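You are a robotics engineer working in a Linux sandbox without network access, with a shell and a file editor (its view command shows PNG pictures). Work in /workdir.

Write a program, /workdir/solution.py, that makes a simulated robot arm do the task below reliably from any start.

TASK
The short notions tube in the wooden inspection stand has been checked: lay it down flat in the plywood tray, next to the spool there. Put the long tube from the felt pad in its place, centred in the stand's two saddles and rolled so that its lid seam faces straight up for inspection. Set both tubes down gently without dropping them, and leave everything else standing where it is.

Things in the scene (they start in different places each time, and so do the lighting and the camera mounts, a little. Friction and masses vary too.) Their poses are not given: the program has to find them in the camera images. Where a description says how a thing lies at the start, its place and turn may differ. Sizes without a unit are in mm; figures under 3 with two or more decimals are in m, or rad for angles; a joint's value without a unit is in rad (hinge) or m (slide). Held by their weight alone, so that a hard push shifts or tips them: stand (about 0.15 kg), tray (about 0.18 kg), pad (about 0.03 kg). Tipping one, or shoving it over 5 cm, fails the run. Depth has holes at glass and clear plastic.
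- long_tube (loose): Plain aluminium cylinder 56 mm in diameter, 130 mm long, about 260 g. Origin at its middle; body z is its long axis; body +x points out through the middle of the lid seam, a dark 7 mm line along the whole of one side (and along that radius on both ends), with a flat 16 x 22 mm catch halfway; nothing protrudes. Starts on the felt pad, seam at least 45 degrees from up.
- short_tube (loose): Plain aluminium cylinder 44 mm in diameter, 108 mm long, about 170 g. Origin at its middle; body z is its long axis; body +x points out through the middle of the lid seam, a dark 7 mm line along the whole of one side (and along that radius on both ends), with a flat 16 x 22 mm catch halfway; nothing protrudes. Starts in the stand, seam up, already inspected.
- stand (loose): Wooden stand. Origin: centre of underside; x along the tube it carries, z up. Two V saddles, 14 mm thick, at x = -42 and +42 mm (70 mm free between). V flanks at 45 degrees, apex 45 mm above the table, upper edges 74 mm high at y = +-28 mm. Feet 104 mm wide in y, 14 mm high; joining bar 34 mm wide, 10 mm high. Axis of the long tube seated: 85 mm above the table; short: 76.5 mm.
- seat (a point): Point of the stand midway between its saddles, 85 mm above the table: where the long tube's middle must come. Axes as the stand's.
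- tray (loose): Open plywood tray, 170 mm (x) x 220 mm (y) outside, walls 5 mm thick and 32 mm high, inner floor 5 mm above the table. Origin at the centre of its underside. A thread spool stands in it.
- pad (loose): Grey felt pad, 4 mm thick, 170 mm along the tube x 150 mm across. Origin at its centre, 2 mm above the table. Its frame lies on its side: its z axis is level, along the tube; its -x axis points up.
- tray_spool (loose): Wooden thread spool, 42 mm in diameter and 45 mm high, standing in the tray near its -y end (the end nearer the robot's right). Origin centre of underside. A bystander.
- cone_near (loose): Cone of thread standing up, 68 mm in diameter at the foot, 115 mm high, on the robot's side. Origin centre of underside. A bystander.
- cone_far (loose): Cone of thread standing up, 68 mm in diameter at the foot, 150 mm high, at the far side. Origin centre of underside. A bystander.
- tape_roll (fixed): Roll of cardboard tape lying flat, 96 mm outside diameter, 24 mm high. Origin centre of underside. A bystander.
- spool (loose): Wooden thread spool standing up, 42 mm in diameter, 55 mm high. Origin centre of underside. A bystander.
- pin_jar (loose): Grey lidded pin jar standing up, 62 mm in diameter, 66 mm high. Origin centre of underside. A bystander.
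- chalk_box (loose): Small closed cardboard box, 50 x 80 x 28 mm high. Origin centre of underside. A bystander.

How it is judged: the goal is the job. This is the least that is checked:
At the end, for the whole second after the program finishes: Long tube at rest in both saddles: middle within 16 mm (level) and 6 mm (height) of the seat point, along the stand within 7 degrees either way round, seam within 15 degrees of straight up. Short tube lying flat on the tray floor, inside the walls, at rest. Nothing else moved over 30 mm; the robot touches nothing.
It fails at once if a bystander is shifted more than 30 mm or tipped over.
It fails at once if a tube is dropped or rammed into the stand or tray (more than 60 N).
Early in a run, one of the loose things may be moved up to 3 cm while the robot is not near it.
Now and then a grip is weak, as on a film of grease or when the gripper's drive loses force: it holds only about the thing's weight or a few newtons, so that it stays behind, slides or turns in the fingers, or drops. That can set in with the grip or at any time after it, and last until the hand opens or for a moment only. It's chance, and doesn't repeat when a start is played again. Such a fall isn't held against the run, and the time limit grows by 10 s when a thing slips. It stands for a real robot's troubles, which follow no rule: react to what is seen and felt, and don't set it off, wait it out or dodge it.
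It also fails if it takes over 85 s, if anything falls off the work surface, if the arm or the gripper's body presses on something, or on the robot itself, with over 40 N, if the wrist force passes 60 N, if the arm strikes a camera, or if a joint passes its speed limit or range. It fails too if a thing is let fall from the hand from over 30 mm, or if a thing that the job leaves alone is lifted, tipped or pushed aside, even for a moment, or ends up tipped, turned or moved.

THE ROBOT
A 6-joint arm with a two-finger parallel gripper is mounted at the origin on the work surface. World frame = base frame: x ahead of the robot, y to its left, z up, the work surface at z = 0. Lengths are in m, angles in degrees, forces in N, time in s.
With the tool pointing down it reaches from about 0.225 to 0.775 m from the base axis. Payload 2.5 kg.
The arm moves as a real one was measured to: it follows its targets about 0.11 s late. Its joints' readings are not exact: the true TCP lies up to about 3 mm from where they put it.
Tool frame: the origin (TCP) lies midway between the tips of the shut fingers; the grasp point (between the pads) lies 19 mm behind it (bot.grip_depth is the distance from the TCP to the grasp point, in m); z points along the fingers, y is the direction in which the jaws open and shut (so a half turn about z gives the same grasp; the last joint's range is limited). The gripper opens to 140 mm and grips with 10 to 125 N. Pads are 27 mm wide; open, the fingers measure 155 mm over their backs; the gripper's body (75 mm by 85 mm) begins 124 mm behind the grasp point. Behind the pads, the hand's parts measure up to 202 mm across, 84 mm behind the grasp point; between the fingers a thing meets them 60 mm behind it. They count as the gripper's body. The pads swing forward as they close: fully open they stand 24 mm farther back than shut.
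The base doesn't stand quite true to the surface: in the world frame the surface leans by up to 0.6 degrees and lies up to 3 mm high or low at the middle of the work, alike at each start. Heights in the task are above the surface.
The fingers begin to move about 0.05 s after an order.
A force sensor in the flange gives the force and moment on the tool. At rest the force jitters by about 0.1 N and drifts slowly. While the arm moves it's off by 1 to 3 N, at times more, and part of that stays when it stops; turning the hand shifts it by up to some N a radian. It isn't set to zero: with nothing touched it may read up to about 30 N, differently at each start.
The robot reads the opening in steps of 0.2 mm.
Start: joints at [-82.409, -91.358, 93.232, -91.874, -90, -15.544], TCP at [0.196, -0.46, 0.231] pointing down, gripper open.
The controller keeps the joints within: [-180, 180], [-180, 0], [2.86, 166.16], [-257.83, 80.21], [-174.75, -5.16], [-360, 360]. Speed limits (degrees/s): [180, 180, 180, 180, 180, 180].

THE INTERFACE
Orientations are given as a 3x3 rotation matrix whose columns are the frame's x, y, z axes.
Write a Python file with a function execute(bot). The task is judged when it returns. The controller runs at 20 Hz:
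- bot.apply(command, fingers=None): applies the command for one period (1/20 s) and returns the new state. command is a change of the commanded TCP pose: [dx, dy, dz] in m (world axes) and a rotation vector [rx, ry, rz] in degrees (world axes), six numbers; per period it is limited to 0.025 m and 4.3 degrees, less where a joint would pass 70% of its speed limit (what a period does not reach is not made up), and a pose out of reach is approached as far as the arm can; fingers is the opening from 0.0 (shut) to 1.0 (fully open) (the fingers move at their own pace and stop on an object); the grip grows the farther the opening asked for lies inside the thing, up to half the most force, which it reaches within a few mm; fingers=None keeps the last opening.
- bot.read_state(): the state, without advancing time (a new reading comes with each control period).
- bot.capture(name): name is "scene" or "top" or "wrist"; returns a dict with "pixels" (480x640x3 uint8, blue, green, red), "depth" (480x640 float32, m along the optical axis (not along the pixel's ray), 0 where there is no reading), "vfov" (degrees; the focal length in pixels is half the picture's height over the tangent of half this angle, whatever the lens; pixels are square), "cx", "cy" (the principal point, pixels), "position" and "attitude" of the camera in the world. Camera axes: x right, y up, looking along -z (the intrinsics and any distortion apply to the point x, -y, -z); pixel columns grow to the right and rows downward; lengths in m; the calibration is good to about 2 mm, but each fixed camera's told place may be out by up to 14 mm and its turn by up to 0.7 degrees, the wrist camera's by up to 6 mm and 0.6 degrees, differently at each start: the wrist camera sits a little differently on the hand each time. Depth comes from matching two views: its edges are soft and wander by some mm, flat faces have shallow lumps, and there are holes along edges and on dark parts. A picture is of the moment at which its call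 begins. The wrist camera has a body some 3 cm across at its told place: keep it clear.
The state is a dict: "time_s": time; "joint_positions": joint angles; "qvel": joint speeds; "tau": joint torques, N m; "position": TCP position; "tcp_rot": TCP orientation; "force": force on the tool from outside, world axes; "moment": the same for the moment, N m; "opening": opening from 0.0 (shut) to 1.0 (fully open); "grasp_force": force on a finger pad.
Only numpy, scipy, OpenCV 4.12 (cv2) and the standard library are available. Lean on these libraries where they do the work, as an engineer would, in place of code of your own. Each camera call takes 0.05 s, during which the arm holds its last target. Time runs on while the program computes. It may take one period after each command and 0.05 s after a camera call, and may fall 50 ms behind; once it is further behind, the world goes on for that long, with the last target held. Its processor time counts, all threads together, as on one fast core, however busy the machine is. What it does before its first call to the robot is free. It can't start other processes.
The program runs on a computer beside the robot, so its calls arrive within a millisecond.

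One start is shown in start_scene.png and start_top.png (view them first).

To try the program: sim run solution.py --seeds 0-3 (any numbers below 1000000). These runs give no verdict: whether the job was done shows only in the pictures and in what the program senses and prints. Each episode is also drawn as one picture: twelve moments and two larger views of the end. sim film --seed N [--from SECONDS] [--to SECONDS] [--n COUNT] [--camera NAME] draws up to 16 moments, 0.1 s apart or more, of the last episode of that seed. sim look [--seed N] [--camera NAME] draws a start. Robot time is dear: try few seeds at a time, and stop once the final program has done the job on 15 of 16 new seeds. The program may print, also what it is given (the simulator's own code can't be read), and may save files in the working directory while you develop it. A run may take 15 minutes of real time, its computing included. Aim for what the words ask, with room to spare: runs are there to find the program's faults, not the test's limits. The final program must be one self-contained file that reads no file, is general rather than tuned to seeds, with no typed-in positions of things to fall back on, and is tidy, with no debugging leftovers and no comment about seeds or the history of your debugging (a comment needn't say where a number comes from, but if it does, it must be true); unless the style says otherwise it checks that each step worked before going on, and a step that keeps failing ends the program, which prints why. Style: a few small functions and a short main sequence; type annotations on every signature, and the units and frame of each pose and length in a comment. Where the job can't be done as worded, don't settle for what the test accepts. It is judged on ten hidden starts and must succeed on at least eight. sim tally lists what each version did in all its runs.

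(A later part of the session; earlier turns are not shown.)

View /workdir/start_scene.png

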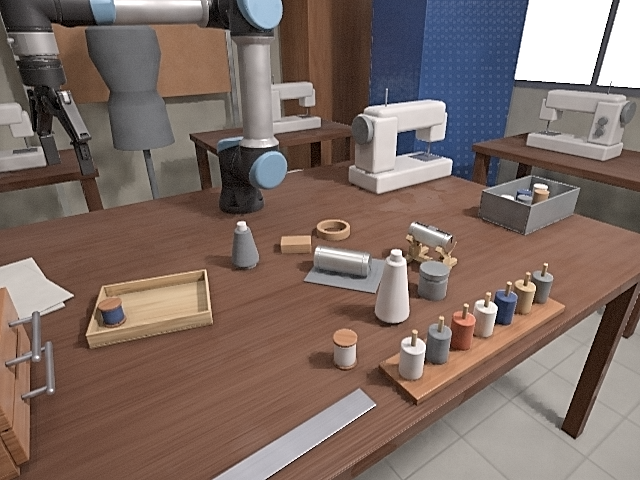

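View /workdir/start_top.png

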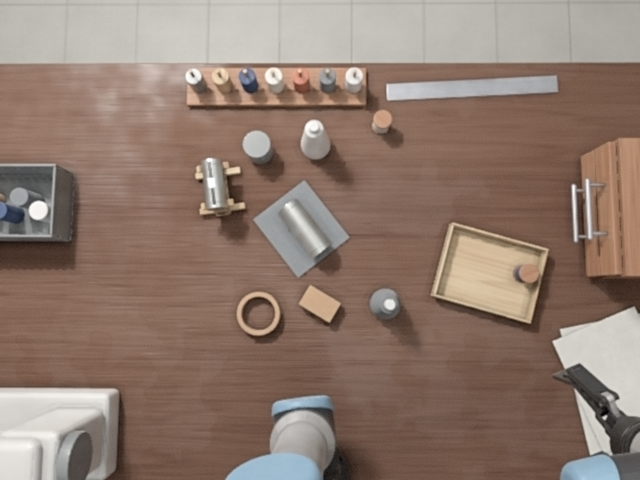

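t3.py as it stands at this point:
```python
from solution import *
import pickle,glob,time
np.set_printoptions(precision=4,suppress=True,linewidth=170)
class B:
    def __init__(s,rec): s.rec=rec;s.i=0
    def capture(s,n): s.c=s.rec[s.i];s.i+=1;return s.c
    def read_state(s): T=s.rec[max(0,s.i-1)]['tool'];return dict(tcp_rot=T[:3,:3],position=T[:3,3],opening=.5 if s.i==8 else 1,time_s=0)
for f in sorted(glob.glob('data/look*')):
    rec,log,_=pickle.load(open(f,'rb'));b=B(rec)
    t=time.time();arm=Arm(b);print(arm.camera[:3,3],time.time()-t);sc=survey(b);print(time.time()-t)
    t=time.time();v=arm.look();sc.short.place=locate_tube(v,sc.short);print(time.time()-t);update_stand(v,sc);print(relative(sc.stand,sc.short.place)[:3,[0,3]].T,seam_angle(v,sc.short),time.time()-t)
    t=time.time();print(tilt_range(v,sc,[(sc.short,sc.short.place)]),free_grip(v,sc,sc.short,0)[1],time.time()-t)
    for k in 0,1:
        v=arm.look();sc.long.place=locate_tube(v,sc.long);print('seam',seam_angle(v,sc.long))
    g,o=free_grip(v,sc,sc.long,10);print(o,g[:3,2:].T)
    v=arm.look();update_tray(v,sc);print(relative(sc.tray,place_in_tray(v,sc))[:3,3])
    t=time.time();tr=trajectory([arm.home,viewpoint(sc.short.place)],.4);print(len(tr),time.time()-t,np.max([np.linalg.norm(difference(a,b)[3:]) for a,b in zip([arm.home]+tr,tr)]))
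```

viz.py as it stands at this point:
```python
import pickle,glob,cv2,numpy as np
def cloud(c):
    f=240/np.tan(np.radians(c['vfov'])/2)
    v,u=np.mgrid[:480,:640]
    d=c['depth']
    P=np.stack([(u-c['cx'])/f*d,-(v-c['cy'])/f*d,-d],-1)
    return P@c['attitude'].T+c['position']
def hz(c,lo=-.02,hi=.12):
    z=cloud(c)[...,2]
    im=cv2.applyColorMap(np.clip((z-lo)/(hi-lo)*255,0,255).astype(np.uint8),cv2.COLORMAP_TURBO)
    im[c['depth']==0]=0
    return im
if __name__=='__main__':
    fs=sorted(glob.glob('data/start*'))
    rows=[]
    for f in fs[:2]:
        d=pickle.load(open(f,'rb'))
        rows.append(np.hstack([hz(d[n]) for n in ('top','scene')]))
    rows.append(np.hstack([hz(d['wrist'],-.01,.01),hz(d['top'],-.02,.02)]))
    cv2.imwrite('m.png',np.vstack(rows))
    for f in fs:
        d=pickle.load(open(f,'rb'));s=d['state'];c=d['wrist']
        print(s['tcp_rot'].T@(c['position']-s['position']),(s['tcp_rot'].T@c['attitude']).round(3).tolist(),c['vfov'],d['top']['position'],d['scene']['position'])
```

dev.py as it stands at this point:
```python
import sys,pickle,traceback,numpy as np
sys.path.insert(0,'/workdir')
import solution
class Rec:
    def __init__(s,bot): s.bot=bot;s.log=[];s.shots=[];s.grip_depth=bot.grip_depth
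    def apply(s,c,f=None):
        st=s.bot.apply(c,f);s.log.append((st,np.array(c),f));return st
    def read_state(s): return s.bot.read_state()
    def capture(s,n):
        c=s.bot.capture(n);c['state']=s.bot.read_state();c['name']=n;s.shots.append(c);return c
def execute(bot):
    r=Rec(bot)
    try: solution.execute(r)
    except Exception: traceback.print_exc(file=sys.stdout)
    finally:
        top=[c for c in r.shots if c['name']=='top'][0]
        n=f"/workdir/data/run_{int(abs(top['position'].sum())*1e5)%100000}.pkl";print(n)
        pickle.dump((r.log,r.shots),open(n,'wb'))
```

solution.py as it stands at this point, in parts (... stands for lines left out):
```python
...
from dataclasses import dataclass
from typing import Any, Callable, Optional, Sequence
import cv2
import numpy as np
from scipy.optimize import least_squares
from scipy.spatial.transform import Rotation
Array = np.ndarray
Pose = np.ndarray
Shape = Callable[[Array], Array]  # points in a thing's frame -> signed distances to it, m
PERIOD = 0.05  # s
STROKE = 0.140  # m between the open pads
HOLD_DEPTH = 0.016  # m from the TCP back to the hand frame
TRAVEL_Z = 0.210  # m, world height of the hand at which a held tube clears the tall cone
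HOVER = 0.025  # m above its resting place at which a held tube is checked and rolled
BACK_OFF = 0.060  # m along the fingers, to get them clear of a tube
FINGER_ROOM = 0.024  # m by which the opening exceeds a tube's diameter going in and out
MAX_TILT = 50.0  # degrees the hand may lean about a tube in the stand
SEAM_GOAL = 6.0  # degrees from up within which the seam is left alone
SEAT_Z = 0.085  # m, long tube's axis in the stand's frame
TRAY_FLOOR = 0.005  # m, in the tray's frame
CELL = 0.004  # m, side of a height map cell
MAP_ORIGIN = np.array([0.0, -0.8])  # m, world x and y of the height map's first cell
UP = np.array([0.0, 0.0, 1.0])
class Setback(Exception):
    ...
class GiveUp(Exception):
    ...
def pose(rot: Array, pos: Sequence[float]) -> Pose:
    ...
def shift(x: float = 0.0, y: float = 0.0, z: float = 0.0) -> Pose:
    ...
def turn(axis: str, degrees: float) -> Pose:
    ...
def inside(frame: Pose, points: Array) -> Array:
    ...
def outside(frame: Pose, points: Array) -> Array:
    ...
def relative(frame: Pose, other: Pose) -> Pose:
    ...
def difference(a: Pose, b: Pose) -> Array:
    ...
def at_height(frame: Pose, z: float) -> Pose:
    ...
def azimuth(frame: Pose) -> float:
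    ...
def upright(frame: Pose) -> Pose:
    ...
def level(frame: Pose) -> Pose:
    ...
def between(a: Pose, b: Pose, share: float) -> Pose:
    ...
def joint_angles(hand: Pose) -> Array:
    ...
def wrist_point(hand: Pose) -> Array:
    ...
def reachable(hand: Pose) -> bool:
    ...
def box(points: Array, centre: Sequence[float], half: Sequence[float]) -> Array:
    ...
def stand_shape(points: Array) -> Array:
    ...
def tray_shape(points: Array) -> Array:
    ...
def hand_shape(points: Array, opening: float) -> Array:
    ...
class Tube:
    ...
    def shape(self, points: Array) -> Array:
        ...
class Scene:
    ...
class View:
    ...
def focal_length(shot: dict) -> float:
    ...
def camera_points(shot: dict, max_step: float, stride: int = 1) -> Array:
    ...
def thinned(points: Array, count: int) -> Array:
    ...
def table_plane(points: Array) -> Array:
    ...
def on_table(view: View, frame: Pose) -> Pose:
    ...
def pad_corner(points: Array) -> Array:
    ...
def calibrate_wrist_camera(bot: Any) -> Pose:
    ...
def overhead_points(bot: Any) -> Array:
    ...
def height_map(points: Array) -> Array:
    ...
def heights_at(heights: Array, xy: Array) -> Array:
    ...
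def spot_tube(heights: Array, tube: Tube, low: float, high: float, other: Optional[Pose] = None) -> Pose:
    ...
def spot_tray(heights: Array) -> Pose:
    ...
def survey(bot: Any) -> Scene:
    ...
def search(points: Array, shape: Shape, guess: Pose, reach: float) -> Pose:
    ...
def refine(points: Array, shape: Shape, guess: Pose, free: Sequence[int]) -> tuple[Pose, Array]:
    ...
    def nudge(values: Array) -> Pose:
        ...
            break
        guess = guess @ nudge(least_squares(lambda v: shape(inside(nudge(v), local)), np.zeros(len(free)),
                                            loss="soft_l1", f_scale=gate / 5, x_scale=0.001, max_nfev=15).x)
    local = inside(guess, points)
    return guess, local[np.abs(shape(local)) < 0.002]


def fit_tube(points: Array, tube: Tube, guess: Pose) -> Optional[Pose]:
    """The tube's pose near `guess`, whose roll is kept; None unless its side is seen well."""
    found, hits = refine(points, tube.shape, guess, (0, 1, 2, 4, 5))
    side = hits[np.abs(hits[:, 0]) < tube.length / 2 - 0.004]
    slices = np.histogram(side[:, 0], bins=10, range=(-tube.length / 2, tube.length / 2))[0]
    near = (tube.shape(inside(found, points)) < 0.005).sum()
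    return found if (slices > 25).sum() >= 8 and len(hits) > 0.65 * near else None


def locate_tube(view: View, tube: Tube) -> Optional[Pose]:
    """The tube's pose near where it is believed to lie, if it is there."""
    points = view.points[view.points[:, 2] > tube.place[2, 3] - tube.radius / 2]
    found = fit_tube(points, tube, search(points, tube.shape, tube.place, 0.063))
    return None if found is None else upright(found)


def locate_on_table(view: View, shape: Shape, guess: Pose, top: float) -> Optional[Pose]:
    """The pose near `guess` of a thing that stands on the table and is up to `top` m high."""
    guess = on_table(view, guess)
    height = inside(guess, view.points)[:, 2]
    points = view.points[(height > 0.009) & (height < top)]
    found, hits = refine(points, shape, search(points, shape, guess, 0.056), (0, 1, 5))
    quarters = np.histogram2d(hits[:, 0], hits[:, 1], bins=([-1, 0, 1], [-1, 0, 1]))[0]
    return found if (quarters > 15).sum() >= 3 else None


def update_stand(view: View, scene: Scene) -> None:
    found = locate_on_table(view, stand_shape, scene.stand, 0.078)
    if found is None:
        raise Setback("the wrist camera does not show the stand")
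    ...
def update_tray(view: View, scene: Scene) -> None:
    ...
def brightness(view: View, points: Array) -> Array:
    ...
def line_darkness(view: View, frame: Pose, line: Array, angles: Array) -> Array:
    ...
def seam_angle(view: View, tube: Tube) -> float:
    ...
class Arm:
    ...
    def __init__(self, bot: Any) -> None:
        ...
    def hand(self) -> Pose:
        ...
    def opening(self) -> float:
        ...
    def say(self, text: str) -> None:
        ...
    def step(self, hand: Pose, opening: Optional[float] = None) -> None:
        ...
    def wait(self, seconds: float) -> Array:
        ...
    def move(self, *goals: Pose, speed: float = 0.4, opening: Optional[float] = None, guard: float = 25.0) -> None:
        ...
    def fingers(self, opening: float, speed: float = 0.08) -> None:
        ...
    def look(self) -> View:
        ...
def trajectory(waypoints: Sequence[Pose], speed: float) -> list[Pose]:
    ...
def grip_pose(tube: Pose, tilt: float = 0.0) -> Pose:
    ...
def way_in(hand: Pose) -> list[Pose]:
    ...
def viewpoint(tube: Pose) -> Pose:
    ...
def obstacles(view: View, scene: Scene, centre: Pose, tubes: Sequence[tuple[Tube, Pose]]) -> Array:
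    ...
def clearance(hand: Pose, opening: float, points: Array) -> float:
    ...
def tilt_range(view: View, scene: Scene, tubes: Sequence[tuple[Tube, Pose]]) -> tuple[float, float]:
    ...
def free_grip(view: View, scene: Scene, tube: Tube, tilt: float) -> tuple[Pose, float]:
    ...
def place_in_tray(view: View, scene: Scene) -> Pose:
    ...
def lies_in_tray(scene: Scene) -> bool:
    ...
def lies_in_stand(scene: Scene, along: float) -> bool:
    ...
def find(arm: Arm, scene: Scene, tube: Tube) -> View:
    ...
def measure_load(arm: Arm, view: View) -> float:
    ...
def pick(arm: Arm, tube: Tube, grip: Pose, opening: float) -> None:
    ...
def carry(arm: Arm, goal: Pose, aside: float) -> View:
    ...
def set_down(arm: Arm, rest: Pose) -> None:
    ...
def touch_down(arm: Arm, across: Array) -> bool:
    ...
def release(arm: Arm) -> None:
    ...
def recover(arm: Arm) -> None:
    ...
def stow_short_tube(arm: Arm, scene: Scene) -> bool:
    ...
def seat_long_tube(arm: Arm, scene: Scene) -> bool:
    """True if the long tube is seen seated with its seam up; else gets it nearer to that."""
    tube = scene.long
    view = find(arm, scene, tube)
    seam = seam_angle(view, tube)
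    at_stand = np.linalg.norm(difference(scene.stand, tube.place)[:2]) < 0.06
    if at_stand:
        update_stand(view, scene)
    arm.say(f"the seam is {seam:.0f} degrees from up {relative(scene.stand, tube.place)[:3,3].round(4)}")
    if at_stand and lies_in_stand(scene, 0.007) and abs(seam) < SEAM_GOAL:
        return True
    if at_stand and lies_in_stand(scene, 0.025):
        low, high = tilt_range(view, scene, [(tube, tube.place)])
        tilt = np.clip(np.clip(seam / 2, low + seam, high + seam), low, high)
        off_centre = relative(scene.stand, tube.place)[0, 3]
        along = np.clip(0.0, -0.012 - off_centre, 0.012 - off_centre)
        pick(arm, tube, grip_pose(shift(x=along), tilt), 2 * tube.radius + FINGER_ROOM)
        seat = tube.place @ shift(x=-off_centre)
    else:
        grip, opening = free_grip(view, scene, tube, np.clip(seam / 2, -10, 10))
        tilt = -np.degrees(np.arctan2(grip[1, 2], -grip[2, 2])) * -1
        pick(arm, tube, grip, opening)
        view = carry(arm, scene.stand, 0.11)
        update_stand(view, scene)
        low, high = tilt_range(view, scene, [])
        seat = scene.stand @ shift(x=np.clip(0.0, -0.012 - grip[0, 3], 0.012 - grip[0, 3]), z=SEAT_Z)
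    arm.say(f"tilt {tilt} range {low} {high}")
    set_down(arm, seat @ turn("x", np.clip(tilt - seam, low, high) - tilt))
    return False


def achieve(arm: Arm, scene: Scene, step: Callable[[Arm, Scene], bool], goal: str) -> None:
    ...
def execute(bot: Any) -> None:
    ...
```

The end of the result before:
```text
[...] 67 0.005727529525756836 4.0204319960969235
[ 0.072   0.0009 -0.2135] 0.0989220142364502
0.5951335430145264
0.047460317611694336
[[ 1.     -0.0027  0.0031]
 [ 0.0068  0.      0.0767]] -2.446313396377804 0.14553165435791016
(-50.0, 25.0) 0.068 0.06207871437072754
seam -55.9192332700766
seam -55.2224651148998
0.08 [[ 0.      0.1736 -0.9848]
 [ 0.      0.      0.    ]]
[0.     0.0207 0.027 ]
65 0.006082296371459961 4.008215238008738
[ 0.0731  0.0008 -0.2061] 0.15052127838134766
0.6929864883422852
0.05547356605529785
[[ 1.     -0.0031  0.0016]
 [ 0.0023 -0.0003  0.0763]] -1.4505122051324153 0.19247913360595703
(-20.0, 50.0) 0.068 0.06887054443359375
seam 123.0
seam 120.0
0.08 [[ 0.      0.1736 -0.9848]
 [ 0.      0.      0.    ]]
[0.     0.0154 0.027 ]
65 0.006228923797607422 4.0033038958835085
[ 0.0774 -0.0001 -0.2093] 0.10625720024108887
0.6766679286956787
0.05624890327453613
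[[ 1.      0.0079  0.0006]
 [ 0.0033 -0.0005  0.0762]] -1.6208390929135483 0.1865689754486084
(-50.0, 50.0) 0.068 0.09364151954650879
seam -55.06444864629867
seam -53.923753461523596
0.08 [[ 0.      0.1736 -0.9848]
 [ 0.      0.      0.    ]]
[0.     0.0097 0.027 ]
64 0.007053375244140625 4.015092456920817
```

```bash
cd /workdir; sim run dev.py --seeds 3-4
```

```text
seed 3: stopped at 95.01 s: out of time (95.01 s, 1.7 s of it while the program computed)
  peaks (forces smoothed over 0.04 s; joint_speed as a share of its limit): {'wrist_N': 8.32, 'joint_speed': 0.54}
  printed:
    Traceback (most recent call last):
      File "/workdir/dev.py", line 13, in execute
        try: solution.execute(r)
             ~~~~~~~~~~~~~~~~^^^
      File "/workdir/solution.py", line 848, in execute
        achieve(arm, scene, seat_long_tube, "the long tube in the saddles, seam up")
        ~~~~~~~^^^^^^^^^^^^^^^^^^^^^^^^^^^^^^^^^^^^^^^^^^^^^^^^^^^^^^^^^^^^^^^^^^^^^
      File "/workdir/solution.py", line 833, in achieve
        if step(arm, scene):
           ~~~~^^^^^^^^^^^^
      File "/workdir/solution.py", line 824, in seat_long_tube
        set_down(arm, seat @ turn("x", np.clip(tilt - seam, low, high) - tilt))
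        ~~~~~~~~^^^^^^^^^^^^^^^^^^^^^^^^^^^^^^^^^^^^^^^^^^^^^^^^^^^^^^^^^^^^^^^
      File "/workdir/solution.py", line 722, in set_down
        arm.move(*above, hover, speed=0.2, guard=12.0)
        ~~~~~~~~^^^^^^^^^^^^^^^^^^^^^^^^^^^^^^^^^^^^^^
      File "/workdir/solution.py", line 499, in move
        self.step(hand, opening)
        ~~~~~~~~~^^^^^^^^^^^^^^^
      File "/workdir/solution.py", line 484, in step
        self.state = self.bot.apply(difference(self.target @ tcp, hand @ tcp), fingers)
                     ~~~~~~~~~~~~~~^^^^^^^^^^^^^^^^^^^^^^^^^^^^^^^^^^^^^^^^^^^^^^^^^^^^
      File "/workdir/dev.py", line 7, in apply
        st=s.bot.apply(c,f);s.log.append((st,np.array(c),f));return st
    Over: ended
    
    During handling of the above exception, another exception occurred:
    
    Traceback (most recent call last):
      File "/workdir/dev.py", line 18, in execute
        pickle.dump((r.log,r.shots),open(n,'wb'))
        ~~~~~~~~~~~^^^^^^^^^^^^^^^^^^^^^^^^^^^^^^
    OSError: [Errno 27] File too large
     15.7 s  felt True [-0.004   0.     -0.0005] [-0.0006 -0.0004]
     18.9 s  checked: the short tube flat in the tray
     20.4 s  the seam is 121 degrees from up [ 0.0857 -0.2896  0.0322]
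     27.3 s  felt True [-0.0053 -0.      0.0001] [0.0001 0.0002]
     29.3 s  the long tube slid in the fingers and was put back
     31.4 s  the seam is 118 degrees from up [ 0.0791 -0.2936  0.0322]
     38.3 s  felt True [-0.0056  0.0001  0.0002] [0.0002 0.0002]
     40.4 s  the long tube slid in the fingers and was put back
     42.6 s  the seam is 121 degrees from up [ 0.0725 -0.297   0.0324]
     49.7 s  felt True [-0.005   0.      0.0001] [0.0001 0.0002]
     51.8 s  the long tube slid in the fingers and was put back
     53.9 s  the seam is 120 degrees from up [ 0.0655 -0.3006  0.0324]
     60.9 s  felt True [-0.0007 -0.      0.0001] [0.0001 0.    ]
     63.1 s  the long tube slid in the fingers and was put back
     65.2 s  the seam is 117 degrees from up [ 0.0601 -0.3039  0.0323]
     72.4 s  felt True [-0.0004  0.0001  0.0001] [0.0001 0.0001]
     74.5 s  the long tube slid in the fingers and was put back
     76.6 s  the seam is 119 degrees from up [ 0.057  -0.3061  0.0323]
     83.1 s  tilt 9.999999999999998 range -20.0 50.0
     87.1 s  felt True [-0.      0.0001  0.0004] [0.0004 0.0003]
     90.4 s  the seam is 90 degrees from up [-0.0004  0.0001  0.0844]
     94.8 s  tilt 50.0 range -20.0 50.0
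    /workdir/data/run_64444.pkl
seed 4: stopped at 105.01 s: out of time (105.01 s, 1.57 s of it while the program computed)
  peaks (forces smoothed over 0.04 s; joint_speed as a share of its limit): {'wrist_N': 9.74, 'joint_speed': 0.51}
  printed:
    Traceback (most recent call last):
      File "/workdir/dev.py", line 13, in execute
        try: solution.execute(r)
             ~~~~~~~~~~~~~~~~^^^
      File "/workdir/solution.py", line 848, in execute
        achieve(arm, scene, seat_long_tube, "the long tube in the saddles, seam up")
        ~~~~~~~^^^^^^^^^^^^^^^^^^^^^^^^^^^^^^^^^^^^^^^^^^^^^^^^^^^^^^^^^^^^^^^^^^^^^
      File "/workdir/solution.py", line 833, in achieve
        if step(arm, scene):
           ~~~~^^^^^^^^^^^^
      File "/workdir/solution.py", line 824, in seat_long_tube
        set_down(arm, seat @ turn("x", np.clip(tilt - seam, low, high) - tilt))
        ~~~~~~~~^^^^^^^^^^^^^^^^^^^^^^^^^^^^^^^^^^^^^^^^^^^^^^^^^^^^^^^^^^^^^^^
      File "/workdir/solution.py", line 725, in set_down
        arm.move(shift(z=0.004) @ rest @ np.linalg.inv(arm.held), speed=0.06, guard=10.0)
        ~~~~~~~~^^^^^^^^^^^^^^^^^^^^^^^^^^^^^^^^^^^^^^^^^^^^^^^^^^^^^^^^^^^^^^^^^^^^^^^^^
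      File "/workdir/solution.py", line 499, in move
        self.step(hand, opening)
        ~~~~~~~~~^^^^^^^^^^^^^^^
      File "/workdir/solution.py", line 484, in step
        self.state = self.bot.apply(difference(self.target @ tcp, hand @ tcp), fingers)
                     ~~~~~~~~~~~~~~^^^^^^^^^^^^^^^^^^^^^^^^^^^^^^^^^^^^^^^^^^^^^^^^^^^^
      File "/workdir/dev.py", line 7, in apply
        st=s.bot.apply(c,f);s.log.append((st,np.array(c),f));return st
    Over: ended
    
    During handling of the above exception, another exception occurred:
    
    Traceback (most recent call last):
      File "/workdir/dev.py", line 18, in execute
        pickle.dump((r.log,r.shots),open(n,'wb'))
        ~~~~~~~~~~~^^^^^^^^^^^^^^^^^^^^^^^^^^^^^^
    OSError: [Errno 27] File too large
     14.9 s  felt True [-0.004   0.0001  0.0003] [0.0002 0.0004]
     18.2 s  checked: the short tube flat in the tray
     20.7 s  the seam is -55 degrees from up [ 0.17   -0.2163  0.0297]
     27.6 s  felt True [-0.0074  0.      0.0001] [0.0001 0.0001]
     29.6 s  the long tube slid in the fingers and was put back
     31.7 s  the seam is -55 degrees from up [ 0.1603 -0.2191  0.0296]
     38.5 s  felt True [-0.0046 -0.0001  0.0001] [0.0001 0.0001]
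     40.6 s  the long tube slid in the fingers and was put back
     42.7 s  the seam is -55 degrees from up [ 0.155  -0.2211  0.0298]
     49.5 s  felt True [-0.0043 -0.      0.0001] [0.0001 0.0002]
     51.6 s  the long tube slid in the fingers and was put back
     53.7 s  the seam is -55 degrees from up [ 0.1505 -0.2223  0.0296]
     60.5 s  felt True [-0.0036 -0.0001  0.0002] [0.0002 0.0002]
     62.6 s  the long tube slid in the fingers and was put back
     64.6 s  the seam is -54 degrees from up [ 0.1461 -0.223   0.0297]
     71.5 s  felt True [-0.0036 -0.0001  0.0002] [0.0001 0.0003]
     73.5 s  the long tube slid in the fingers and was put back
     75.6 s  the seam is -53 degrees from up [ 0.141  -0.2248  0.0298]
     82.4 s  felt True [-0.0047  0.0001  0.0001] [0.0002 0.    ]
     84.5 s  the long tube slid in the fingers and was put back
     86.5 s  the seam is -53 degrees from up [ 0.1363 -0.2261  0.0297]
     92.8 s  felt True [ 0.0004 -0.0012  0.0005] [ 0.0013 -0.0004]
     94.8 s  the long tube slid in the fingers and was put back
     96.9 s  the seam is -52 degrees from up [ 0.1328 -0.2285  0.0298]
    103.2 s  tilt -9.999999999999998 range -50.0 50.0
    /workdir/data/run_59201.pkl
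seed 3 drawn, picture: /workdir/pics/film_15_3.png
seed 4 drawn, picture: /workdir/pics/film_15_4.png
2 run
```

```bash
cd /workdir; wc solution.py; ls -la data; cat > ld.py <<'E'
import pickle
def load(f):
    try: return pickle.load(open(f,'rb'))
    except Exception as e: print(e)
E
sim film --seed 3 --from 8 --to 27 --n 12 --camera wrist
```

View /workdir/pics/film_15_3.png

```text
  850  5122 39505 solution.py
total 230280
drwxr-xr-x 2 agent agent     4096 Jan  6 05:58 .
drwxr-xr-x 4 agent agent     4096 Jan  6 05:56 ..
-rw-r--r-- 1 agent agent 17322031 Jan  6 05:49 look_456_336.pkl
-rw-r--r-- 1 agent agent 17327975 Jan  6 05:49 look_472_36.pkl
-rw-r--r-- 1 agent agent 17316087 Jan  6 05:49 look_604_367.pkl
-rw-r--r-- 1 agent agent 17328718 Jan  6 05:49 look_628_16.pkl
-rw-r--r-- 1 agent agent 67108864 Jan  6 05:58 run_59201.pkl
-rw-r--r-- 1 agent agent 67108864 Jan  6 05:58 run_64444.pkl
-rw-r--r-- 1 agent agent  6452988 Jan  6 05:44 start_1799214291.01.pkl
-rw-r--r-- 1 agent agent  6452988 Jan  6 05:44 start_1799214295.82.pkl
-rw-r--r-- 1 agent agent  6452988 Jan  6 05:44 start_1799214295.85.pkl
-rw-r--r-- 1 agent agent  6452988 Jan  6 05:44 start_1799214295.89.pkl
-rw-r--r-- 1 agent agent  6452988 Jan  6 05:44 start_1799214299.47.pkl
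picture: /workdir/pics/part_0_3.png
```

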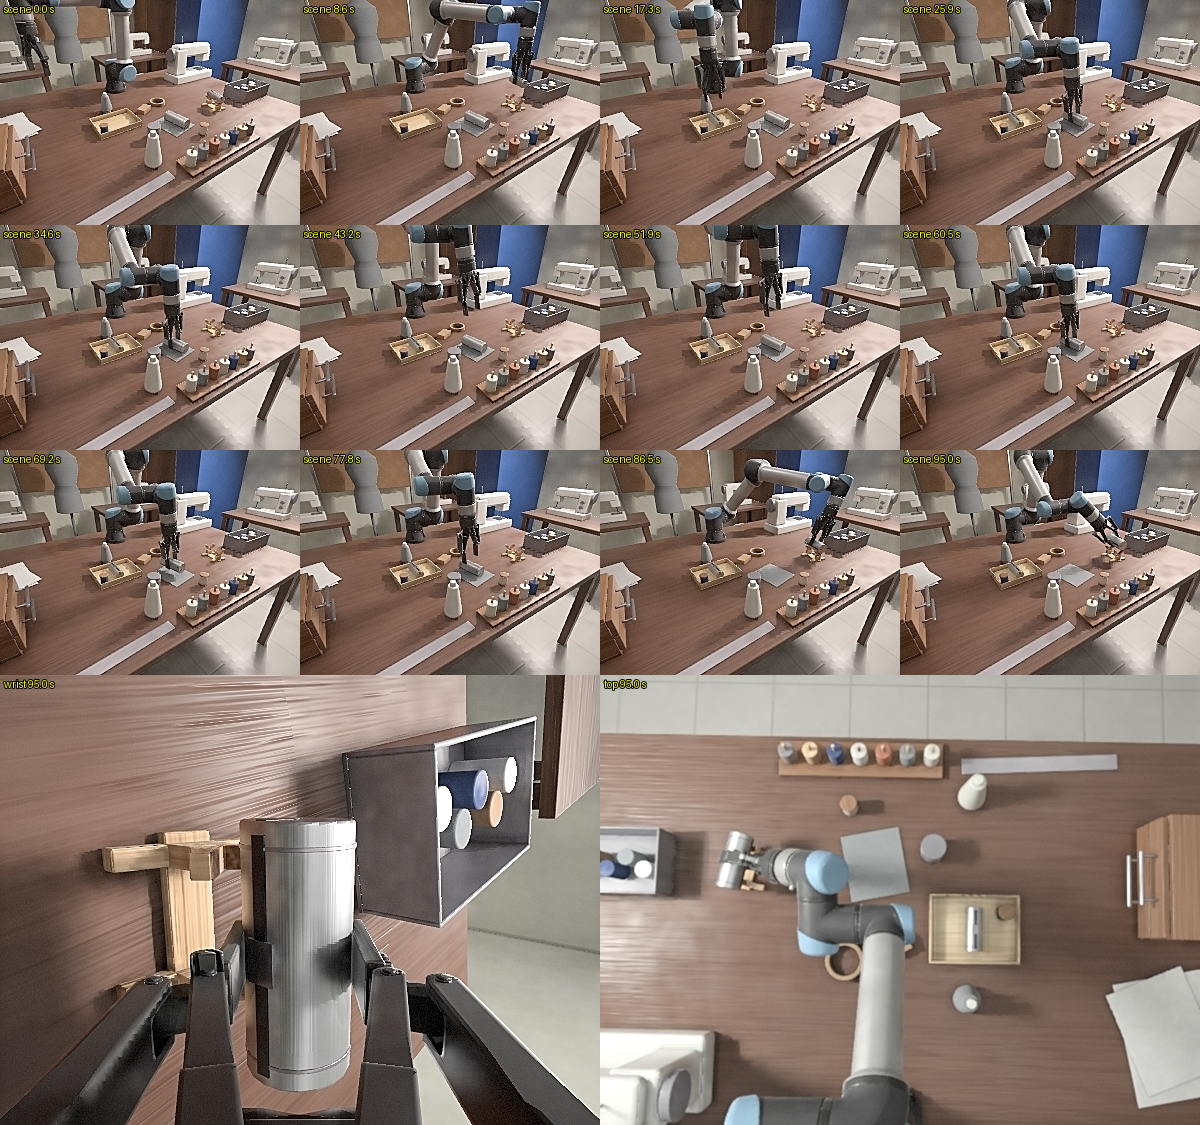

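```bash
cd /workdir; rm data/run_*; python3 - <<'E'
s=open('solution.py').read()
a=s.index('def fit_tube');b=s.index('def locate_tube')
s=s[:a]+'''def fit_tube(points: Array, tube: Tube, guess: Pose) -> Optional[Pose]:
    """The tube's pose near `guess`, whose roll is kept; None unless its side is seen well.

    The side gives the axis, and the stretch over which the side is seen gives the middle.
    """
    pipe = Tube(tube.name, tube.radius, tube.length + 0.06)
    local = inside(guess, points)
    points = points[pipe.shape(local) < 0.03]
    found, _ = refine(points[np.abs(inside(guess, points)[:, 0]) < tube.length / 2 - 0.012],
                      pipe.shape, guess, (1, 2, 4, 5))
    local = inside(found, points)
    gap = pipe.shape(local)
    along = np.sort(local[np.abs(gap) < 0.002, 0])
    along = max(np.split(along, np.flatnonzero(np.diff(along) > 0.003) + 1), key=len)
    if len(along) < 300:
        return None
    first, last = np.percentile(along, (0.5, 99.5))
    covered = (np.abs(local[:, 0] - (first + last) / 2) < (last - first) / 2 - 0.005) & (gap < 0.005)
    if not 0.75 * tube.length < last - first < tube.length + 0.012 or np.mean(np.abs(gap[covered]) < 0.002) < 0.7:
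        return None
    whole = last - first > tube.length - 0.010
    return found @ shift(x=(first + last) / 2 if whole else first + tube.length / 2)


'''+s[b:]
s=s.replace("tilt = -np.degrees(np.arctan2(grip[1, 2], -grip[2, 2])) * -1","tilt = np.degrees(np.arctan2(grip[1, 2], -grip[2, 2]))")
open('solution.py','w').write(s)
E
cat > dev.py <<'E'
import sys,pickle,traceback,numpy as np,cv2
sys.path.insert(0,'/workdir')
import solution
class Rec:
    def __init__(s,bot): s.bot=bot;s.log=[];s.shots=[];s.grip_depth=bot.grip_depth
    def apply(s,c,f=None):
        st=s.bot.apply(c,f);s.log.append((st,np.array(c),f));return st
    def read_state(s): return s.bot.read_state()
    def capture(s,n):
        c=s.bot.capture(n);c['state']=s.bot.read_state();c['name']=n;s.shots.append(c);return c
def execute(bot):
    r=Rec(bot)
    try: solution.execute(r)
    except Exception as e: print(traceback.format_exc()[-500:] if type(e).__name__!='Over' else 'Over')
    finally:
        top=[c for c in r.shots if c['name']=='top'][0]
        n=f"/workdir/data/run_{int(abs(top['position'].sum())*1e5)%100000}";print(n)
        pickle.dump(r.log,open(n+'.log','wb'))
        for k in range(0,len(r.shots),20): pickle.dump(r.shots[k:k+20],open(n+f'.s{k//20}','wb'))
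E
python3 t3.py | grep -E "seam|^ \[" ; sim run dev.py --seeds 3
```

```text
 [-0.0045  0.0002  0.0766]] -7.0 0.1349649429321289
seam -66.0
seam -68.0
 [ 0.      0.      0.    ]]
 [ 0.004   0.      0.0768]] -2.4089858468270737 0.1396639347076416
seam -55.75106201143971
seam -55.609082954388775
 [ 0.      0.      0.    ]]
 [-0.0005 -0.0002  0.0764]] -1.1321513754775596 0.1279904842376709
seam 107.0
seam 106.0
 [ 0.      0.      0.    ]]
 [ 0.0003 -0.0007  0.0763]] -1.9148659279030973 0.1626887321472168
seam -54.751148212885134
seam -52.67974777430948
 [ 0.      0.      0.    ]]
seed 3: ran (53.31 s, 1.11 s of it while the program computed)
  peaks (forces smoothed over 0.04 s; joint_speed as a share of its limit): {'wrist_N': 7.54, 'joint_speed': 0.52}
  printed:
     15.9 s  felt True [-0.0038  0.     -0.0006] [-0.0007 -0.0004]
     19.2 s  checked: the short tube flat in the tray
     20.8 s  the seam is 104 degrees from up [ 0.0481 -0.2984  0.0323]
     22.3 s  the long tube is no longer under the hand
     24.9 s  the seam is 102 degrees from up [ 0.0481 -0.2984  0.0321]
     26.4 s  the long tube is no longer under the hand
     29.0 s  the seam is 104 degrees from up [ 0.0484 -0.2983  0.0323]
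     30.4 s  the long tube is no longer under the hand
     33.0 s  the seam is 104 degrees from up [ 0.0482 -0.2984  0.0323]
     34.5 s  the long tube is no longer under the hand
     37.1 s  the seam is 106 degrees from up [ 0.0484 -0.2983  0.0324]
     38.5 s  the long tube is no longer under the hand
     41.1 s  the seam is 106 degrees from up [ 0.0487 -0.2984  0.0322]
     42.5 s  the long tube is no longer under the hand
     45.1 s  the seam is 109 degrees from up [ 0.0488 -0.298   0.0322]
     46.5 s  the long tube is no longer under the hand
     49.1 s  the seam is 106 degrees from up [ 0.0486 -0.2984  0.0324]
     50.6 s  the long tube is no longer under the hand
    Stopped: could not get the long tube in the saddles, seam up: the long tube is no longer under the hand
    /workdir/data/run_64444
seed 3 drawn, picture: /workdir/pics/film_16_3.png
1 run
```

```bash
cd /workdir; cat > ld.py <<'E'
import pickle,glob
from solution import *
np.set_printoptions(precision=4,suppress=True,linewidth=170)
def load(n):
    shots=[]
    for f in sorted(glob.glob(f'data/run_{n}.s*')): shots+=pickle.load(open(f,'rb'))
    return pickle.load(open(f'data/run_{n}.log','rb')),shots
class B:
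    def __init__(s,rec): s.rec=rec;s.i=0;s.c=rec[0]
    def capture(s,n): s.c=s.rec[s.i];s.i+=1;return s.c
    def read_state(s): return s.c['state']
def views(n):
    log,shots=load(n);b=B(shots);arm=Arm(b);sc=survey(b)
    def v(i): b.i=i;return arm.look()
    return log,shots,sc,v
E
python3 - <<'E'
from ld import *
from viz import hz
log,shots,sc,v=views(64444)
print([(i,round(s['state']['time_s'],1)) for i,s in enumerate(shots)])
rows=[]
for i in (6,7,15,16):
    V=v(i);q=inside(V.hand,V.points)*1000;q=q[(np.abs(q[:,1])<20)]
    im=np.full((480,900,3),255,np.uint8)
    for g in range(0,900,30): im[:,g]=(255,220,220)
    a=(q[:,0]*3+450).astype(int);b=(q[:,2]*2+100).astype(int);k=(a>=0)&(a<900)&(b>=0)&(b<480);im[b[k],a[k]]=0
    rows.append(np.hstack([shots[i]['pixels'],hz(shots[i]),im]))
cv2.imwrite('m.png',np.vstack(rows))
for st,c,f in log:
    if 7.2<st['time_s']<8.6 or 14<st['time_s']<17: print(round(st['time_s'],2),st['position']*1000,st['force'].round(1),round(st['grasp_force'],1),round(st['opening']*140,1),f and round(f*140,1))
E
```

View /workdir/m.png

```text
[(0, 0.1), (1, 0.1), (2, 0.1), (3, 0.3), (4, 4.2), (5, 4.4), (6, 5.6), (7, 7.4), (8, 8.2), (9, 12.0), (10, 13.5), (11, 15.9), (12, 19.0), (13, 19.2), (14, 20.6), (15, 20.8), (16, 22.3), (17, 24.7), (18, 24.9), (19, 26.4), (20, 28.8), (21, 29.0), (22, 30.4), (23, 32.8), (24, 33.0), (25, 34.5), (26, 36.9), (27, 37.1), (28, 38.5), (29, 40.9), (30, 41.1), (31, 42.5), (32, 44.9), (33, 45.1), (34, 46.5), (35, 48.9), (36, 49.1), (37, 50.6)]
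7.24 [602.5839 379.2853  63.6433] [ 2.9 -3.4  4.8] 56.6 41.0 36.0
7.29 [602.5944 379.2894  63.6949] [ 2.3 -3.7  5. ] 61.9 40.8 None
7.34 [602.5965 379.2812  63.682 ] [ 2.7 -3.5  5.5] 61.9 40.8 None
7.44 [602.5832 379.2984  63.6892] [ 2.6 -3.3  5. ] 61.9 40.8 None
7.49 [602.5737 379.2858  63.7134] [ 3.2 -3.5  3.5] 61.8 40.8 None
7.54 [602.5017 379.2485  63.8439] [ 4.3 -2.5 -0.4] 61.6 40.7 None
7.59 [602.276  379.1603  64.3147] [ 3.6 -3.7 -1.9] 61.7 40.7 None
7.64 [602.1722 379.1154  65.7413] [ 3.3 -3.5 -2.5] 61.7 40.7 None
7.69 [602.1615 379.1112  68.1648] [ 3.3 -3.4 -2.6] 61.7 40.7 None
7.74 [602.191  379.1183  71.4273] [ 3.2 -3.9 -2.7] 61.7 40.7 None
7.79 [602.2462 379.1352  75.1515] [ 3.  -3.6 -2.2] 61.7 40.7 None
7.84 [602.3216 379.1693  78.9101] [ 3.1 -3.9 -1.8] 61.7 40.7 None
7.89 [602.3884 379.1954  82.2493] [ 3.1 -3.8 -1.4] 61.7 40.7 None
7.94 [602.4198 379.2166  84.8309] [ 3.3 -3.6 -1. ] 61.7 40.7 None
7.99 [602.4394 379.2243  86.5298] [ 2.9 -3.1 -1.6] 61.7 40.7 None
8.04 [602.4206 379.2079  87.4162] [ 3.4 -3.3 -1.3] 61.7 40.7 None
8.09 [602.3871 379.1949  87.8054] [ 3.3 -3.6 -1.5] 61.7 40.7 None
8.14 [602.3449 379.1828  87.9346] [ 3.1 -3.5 -1.6] 61.7 40.7 None
8.19 [602.3494 379.1801  87.9778] [ 3.2 -4.2 -2. ] 61.7 40.7 None
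8.29 [602.3058 379.1631  87.9896] [ 3.3 -3.6 -2.2] 61.7 40.7 None
8.34 [602.2352 379.1221  88.133 ] [ 3.1 -3.9 -2.5] 61.7 40.7 None
8.39 [602.1819 379.1147  88.9527] [ 3.2 -4.3 -2.8] 61.7 40.7 None
8.44 [602.0832 379.0672  91.1977] [ 3.3 -3.3 -3.4] 61.7 40.7 None
8.49 [601.9928 379.0409  95.6402] [ 3.2 -3.7 -4.4] 61.7 40.7 None
8.54 [602.0097 379.043  102.6145] [ 3.7 -3.9 -3.5] 61.7 40.7 None
8.59 [602.1227 379.0826 111.8174] [ 3.6 -3.4 -2.8] 61.7 40.7 None
14.03 [ 455.6555 -193.7472   21.7298] [ 3.  -3.  -1.7] 61.7 40.7 None
14.08 [ 455.5961 -193.7412   19.4012] [ 3.1 -2.7 -2.1] 61.7 40.7 None
14.13 [ 455.5232 -193.7157   17.552 ] [ 3.2 -3.  -2.3] 61.7 40.7 None
14.18 [ 455.4491 -193.6808   16.2989] [ 3.3 -3.  -1.6] 61.7 40.7 None
14.23 [ 455.4434 -193.6774   15.6384] [ 4.1 -3.1 -2. ] 61.7 40.7 None
14.28 [ 455.4546 -193.6949   15.3452] [ 4.  -3.3 -1.8] 61.7 40.7 None
14.33 [ 455.4818 -193.7094   15.2394] [ 3.6 -2.8 -1.4] 61.7 40.7 None
14.38 [ 455.4947 -193.7197   15.2079] [ 4.  -3.2 -1.8] 61.7 40.7 None
14.43 [ 455.5061 -193.7362   15.2017] [ 4.3 -3.1 -1.6] 61.7 40.7 None
14.48 [ 455.5003 -193.7295   15.1883] [ 3.9 -3.4 -1.9] 61.7 40.7 None
14.53 [ 455.5116 -193.7259   15.1906] [ 3.8 -3.3 -1.9] 61.7 40.7 None
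14.58 [ 455.5133 -193.7293   15.1963] [ 4.  -3.2 -1.7] 61.7 40.7 None
14.63 [ 455.5125 -193.734    15.1918] [ 3.8 -3.3 -1.6] 61.7 40.7 None
14.68 [ 455.5097 -193.737    15.1835] [ 3.8 -3.2 -1.7] 61.7 40.7 None
14.73 [ 455.5281 -193.7444   15.0901] [ 3.7 -3.1 -1.5] 61.7 40.7 None
14.78 [ 455.5169 -193.7427   14.8673] [ 3.6 -3.7 -1.9] 61.7 40.7 None
14.83 [ 455.5215 -193.7464   14.6113] [ 3.3 -3.6 -1.7] 61.7 40.7 None
14.88 [ 455.5191 -193.7393   14.3241] [ 3.3 -3.2 -1.7] 61.7 40.7 None
14.93 [ 455.5121 -193.7316   14.0228] [ 3.6 -3.5 -1.6] 61.7 40.7 None
14.98 [ 455.5106 -193.7377   13.7297] [ 3.5 -3.5 -1.6] 61.7 40.7 None
15.03 [ 455.5109 -193.74     13.429 ] [ 3.3 -3.6 -2.2] 61.7 40.7 None
15.08 [ 455.5087 -193.7309   13.1208] [ 3.  -3.8 -1.8] 61.7 40.7 None
15.13 [ 455.5072 -193.735    12.8261] [ 3.4 -3.5 -1.8] 61.7 40.7 None
15.18 [ 455.5091 -193.7365   12.5287] [ 3.7 -3.5 -1.5] 61.7 40.7 None
15.23 [ 455.5055 -193.7284   12.2234] [ 3.5 -4.  -1.7] 61.7 40.7 None
15.28 [ 455.5087 -193.7382   11.9255] [ 3.7 -3.7 -1.6] 61.7 40.7 None
15.33 [ 455.5068 -193.7367   11.6272] [ 3.8 -3.4 -1.6] 61.7 40.7 None
15.38 [ 455.5    -193.7365   11.3252] [ 4.  -3.6 -1.3] 61.7 40.7 None
15.43 [ 455.5094 -193.7367   11.0314] [ 4.  -3.8 -1.6] 61.7 40.7 None
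15.48 [ 455.607  -193.8201   10.8833] [ 2.4 -2.5  5.7] 62.2 40.7 None
15.53 [ 455.7464 -193.935    10.8427] [ 1.9 -2.5  8.5] 62.5 40.8 None
15.58 [ 455.7605 -193.9389   10.9059] [ 3.4 -2.9  3.3] 62.2 40.7 None
15.63 [ 455.7486 -193.9262   10.9424] [ 4.6 -3.9  0.8] 61.9 40.7 None
15.68 [ 455.7227 -193.9075   10.9521] [ 4.5 -4.   0.5] 61.9 40.7 None
15.73 [ 455.7094 -193.8969   10.948 ] [ 4.8 -4.   0.4] 61.9 40.7 None
15.78 [ 455.697  -193.8995   10.9483] [ 4.9 -3.8  0.5] 61.9 40.7 None
15.83 [ 455.712  -193.8936   10.9571] [ 5.1 -4.1  0.3] 61.9 40.7 None
16.06 [ 455.6985 -193.8954   10.9509] [ 4.8 -4.2  0.5] 61.9 40.7 41.5
16.11 [ 455.5495 -193.7815   10.827 ] [ 3.9 -3.6 -1.9] 40.7 41.8 42.3
16.16 [ 455.4997 -193.729    10.7605] [ 4.  -3.4 -1.9] 27.0 42.5 43.1
16.21 [ 455.482  -193.7221   10.7436] [ 4.1 -3.8 -1.7] 13.9 43.2 43.9
16.26 [ 455.4835 -193.7213   10.7391] [ 4.1 -3.8 -1.3] 1.7 43.8 44.7
16.31 [ 455.5687 -193.7895   10.8125] [ 4.3 -3.7  0.4] 0.0 44.7 None
16.36 [ 455.5945 -193.8049   10.8562] [ 4.1 -3.9  0.4] 0.0 44.7 None
16.41 [ 455.5996 -193.8216   10.8681] [ 4.  -4.   0.5] 0.0 44.7 None
16.46 [ 455.6028 -193.8115   10.8726] [ 4.1 -3.7  0.4] 0.0 44.7 None
16.51 [ 455.6055 -193.819    10.8776] [ 4.4 -4.   0. ] 0.0 44.7 49.7
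16.56 [ 455.6025 -193.8239   10.8795] [ 3.8 -3.8  0.3] 0.0 49.5 54.7
16.61 [ 455.6048 -193.8184   10.8795] [ 4.3 -3.5  0.2] 0.0 54.4 59.7
16.66 [ 455.6057 -193.8118   10.8738] [ 4.  -3.9  0.3] 0.0 59.4 64.7
16.71 [ 455.6048 -193.8184   10.8795] [ 4.  -4.   0.3] 0.0 64.4 None
16.76 [ 455.6137 -193.8129   10.8788] [ 4.2 -3.8  0.4] 0.0 64.7 None
16.81 [ 455.6111 -193.8161   10.8788] [ 4.  -3.9  0.3] 0.0 64.7 None
16.86 [ 455.609  -193.8238   10.8788] [ 3.9 -3.9  0.3] 0.0 64.7 None
16.91 [ 455.6078 -193.8135   10.8962] [ 4.3 -3.6  0.2] 0.0 64.7 None
16.96 [ 455.5465 -193.7717   11.0707] [ 4.  -3.5  0.2] 0.0 64.7 None
```

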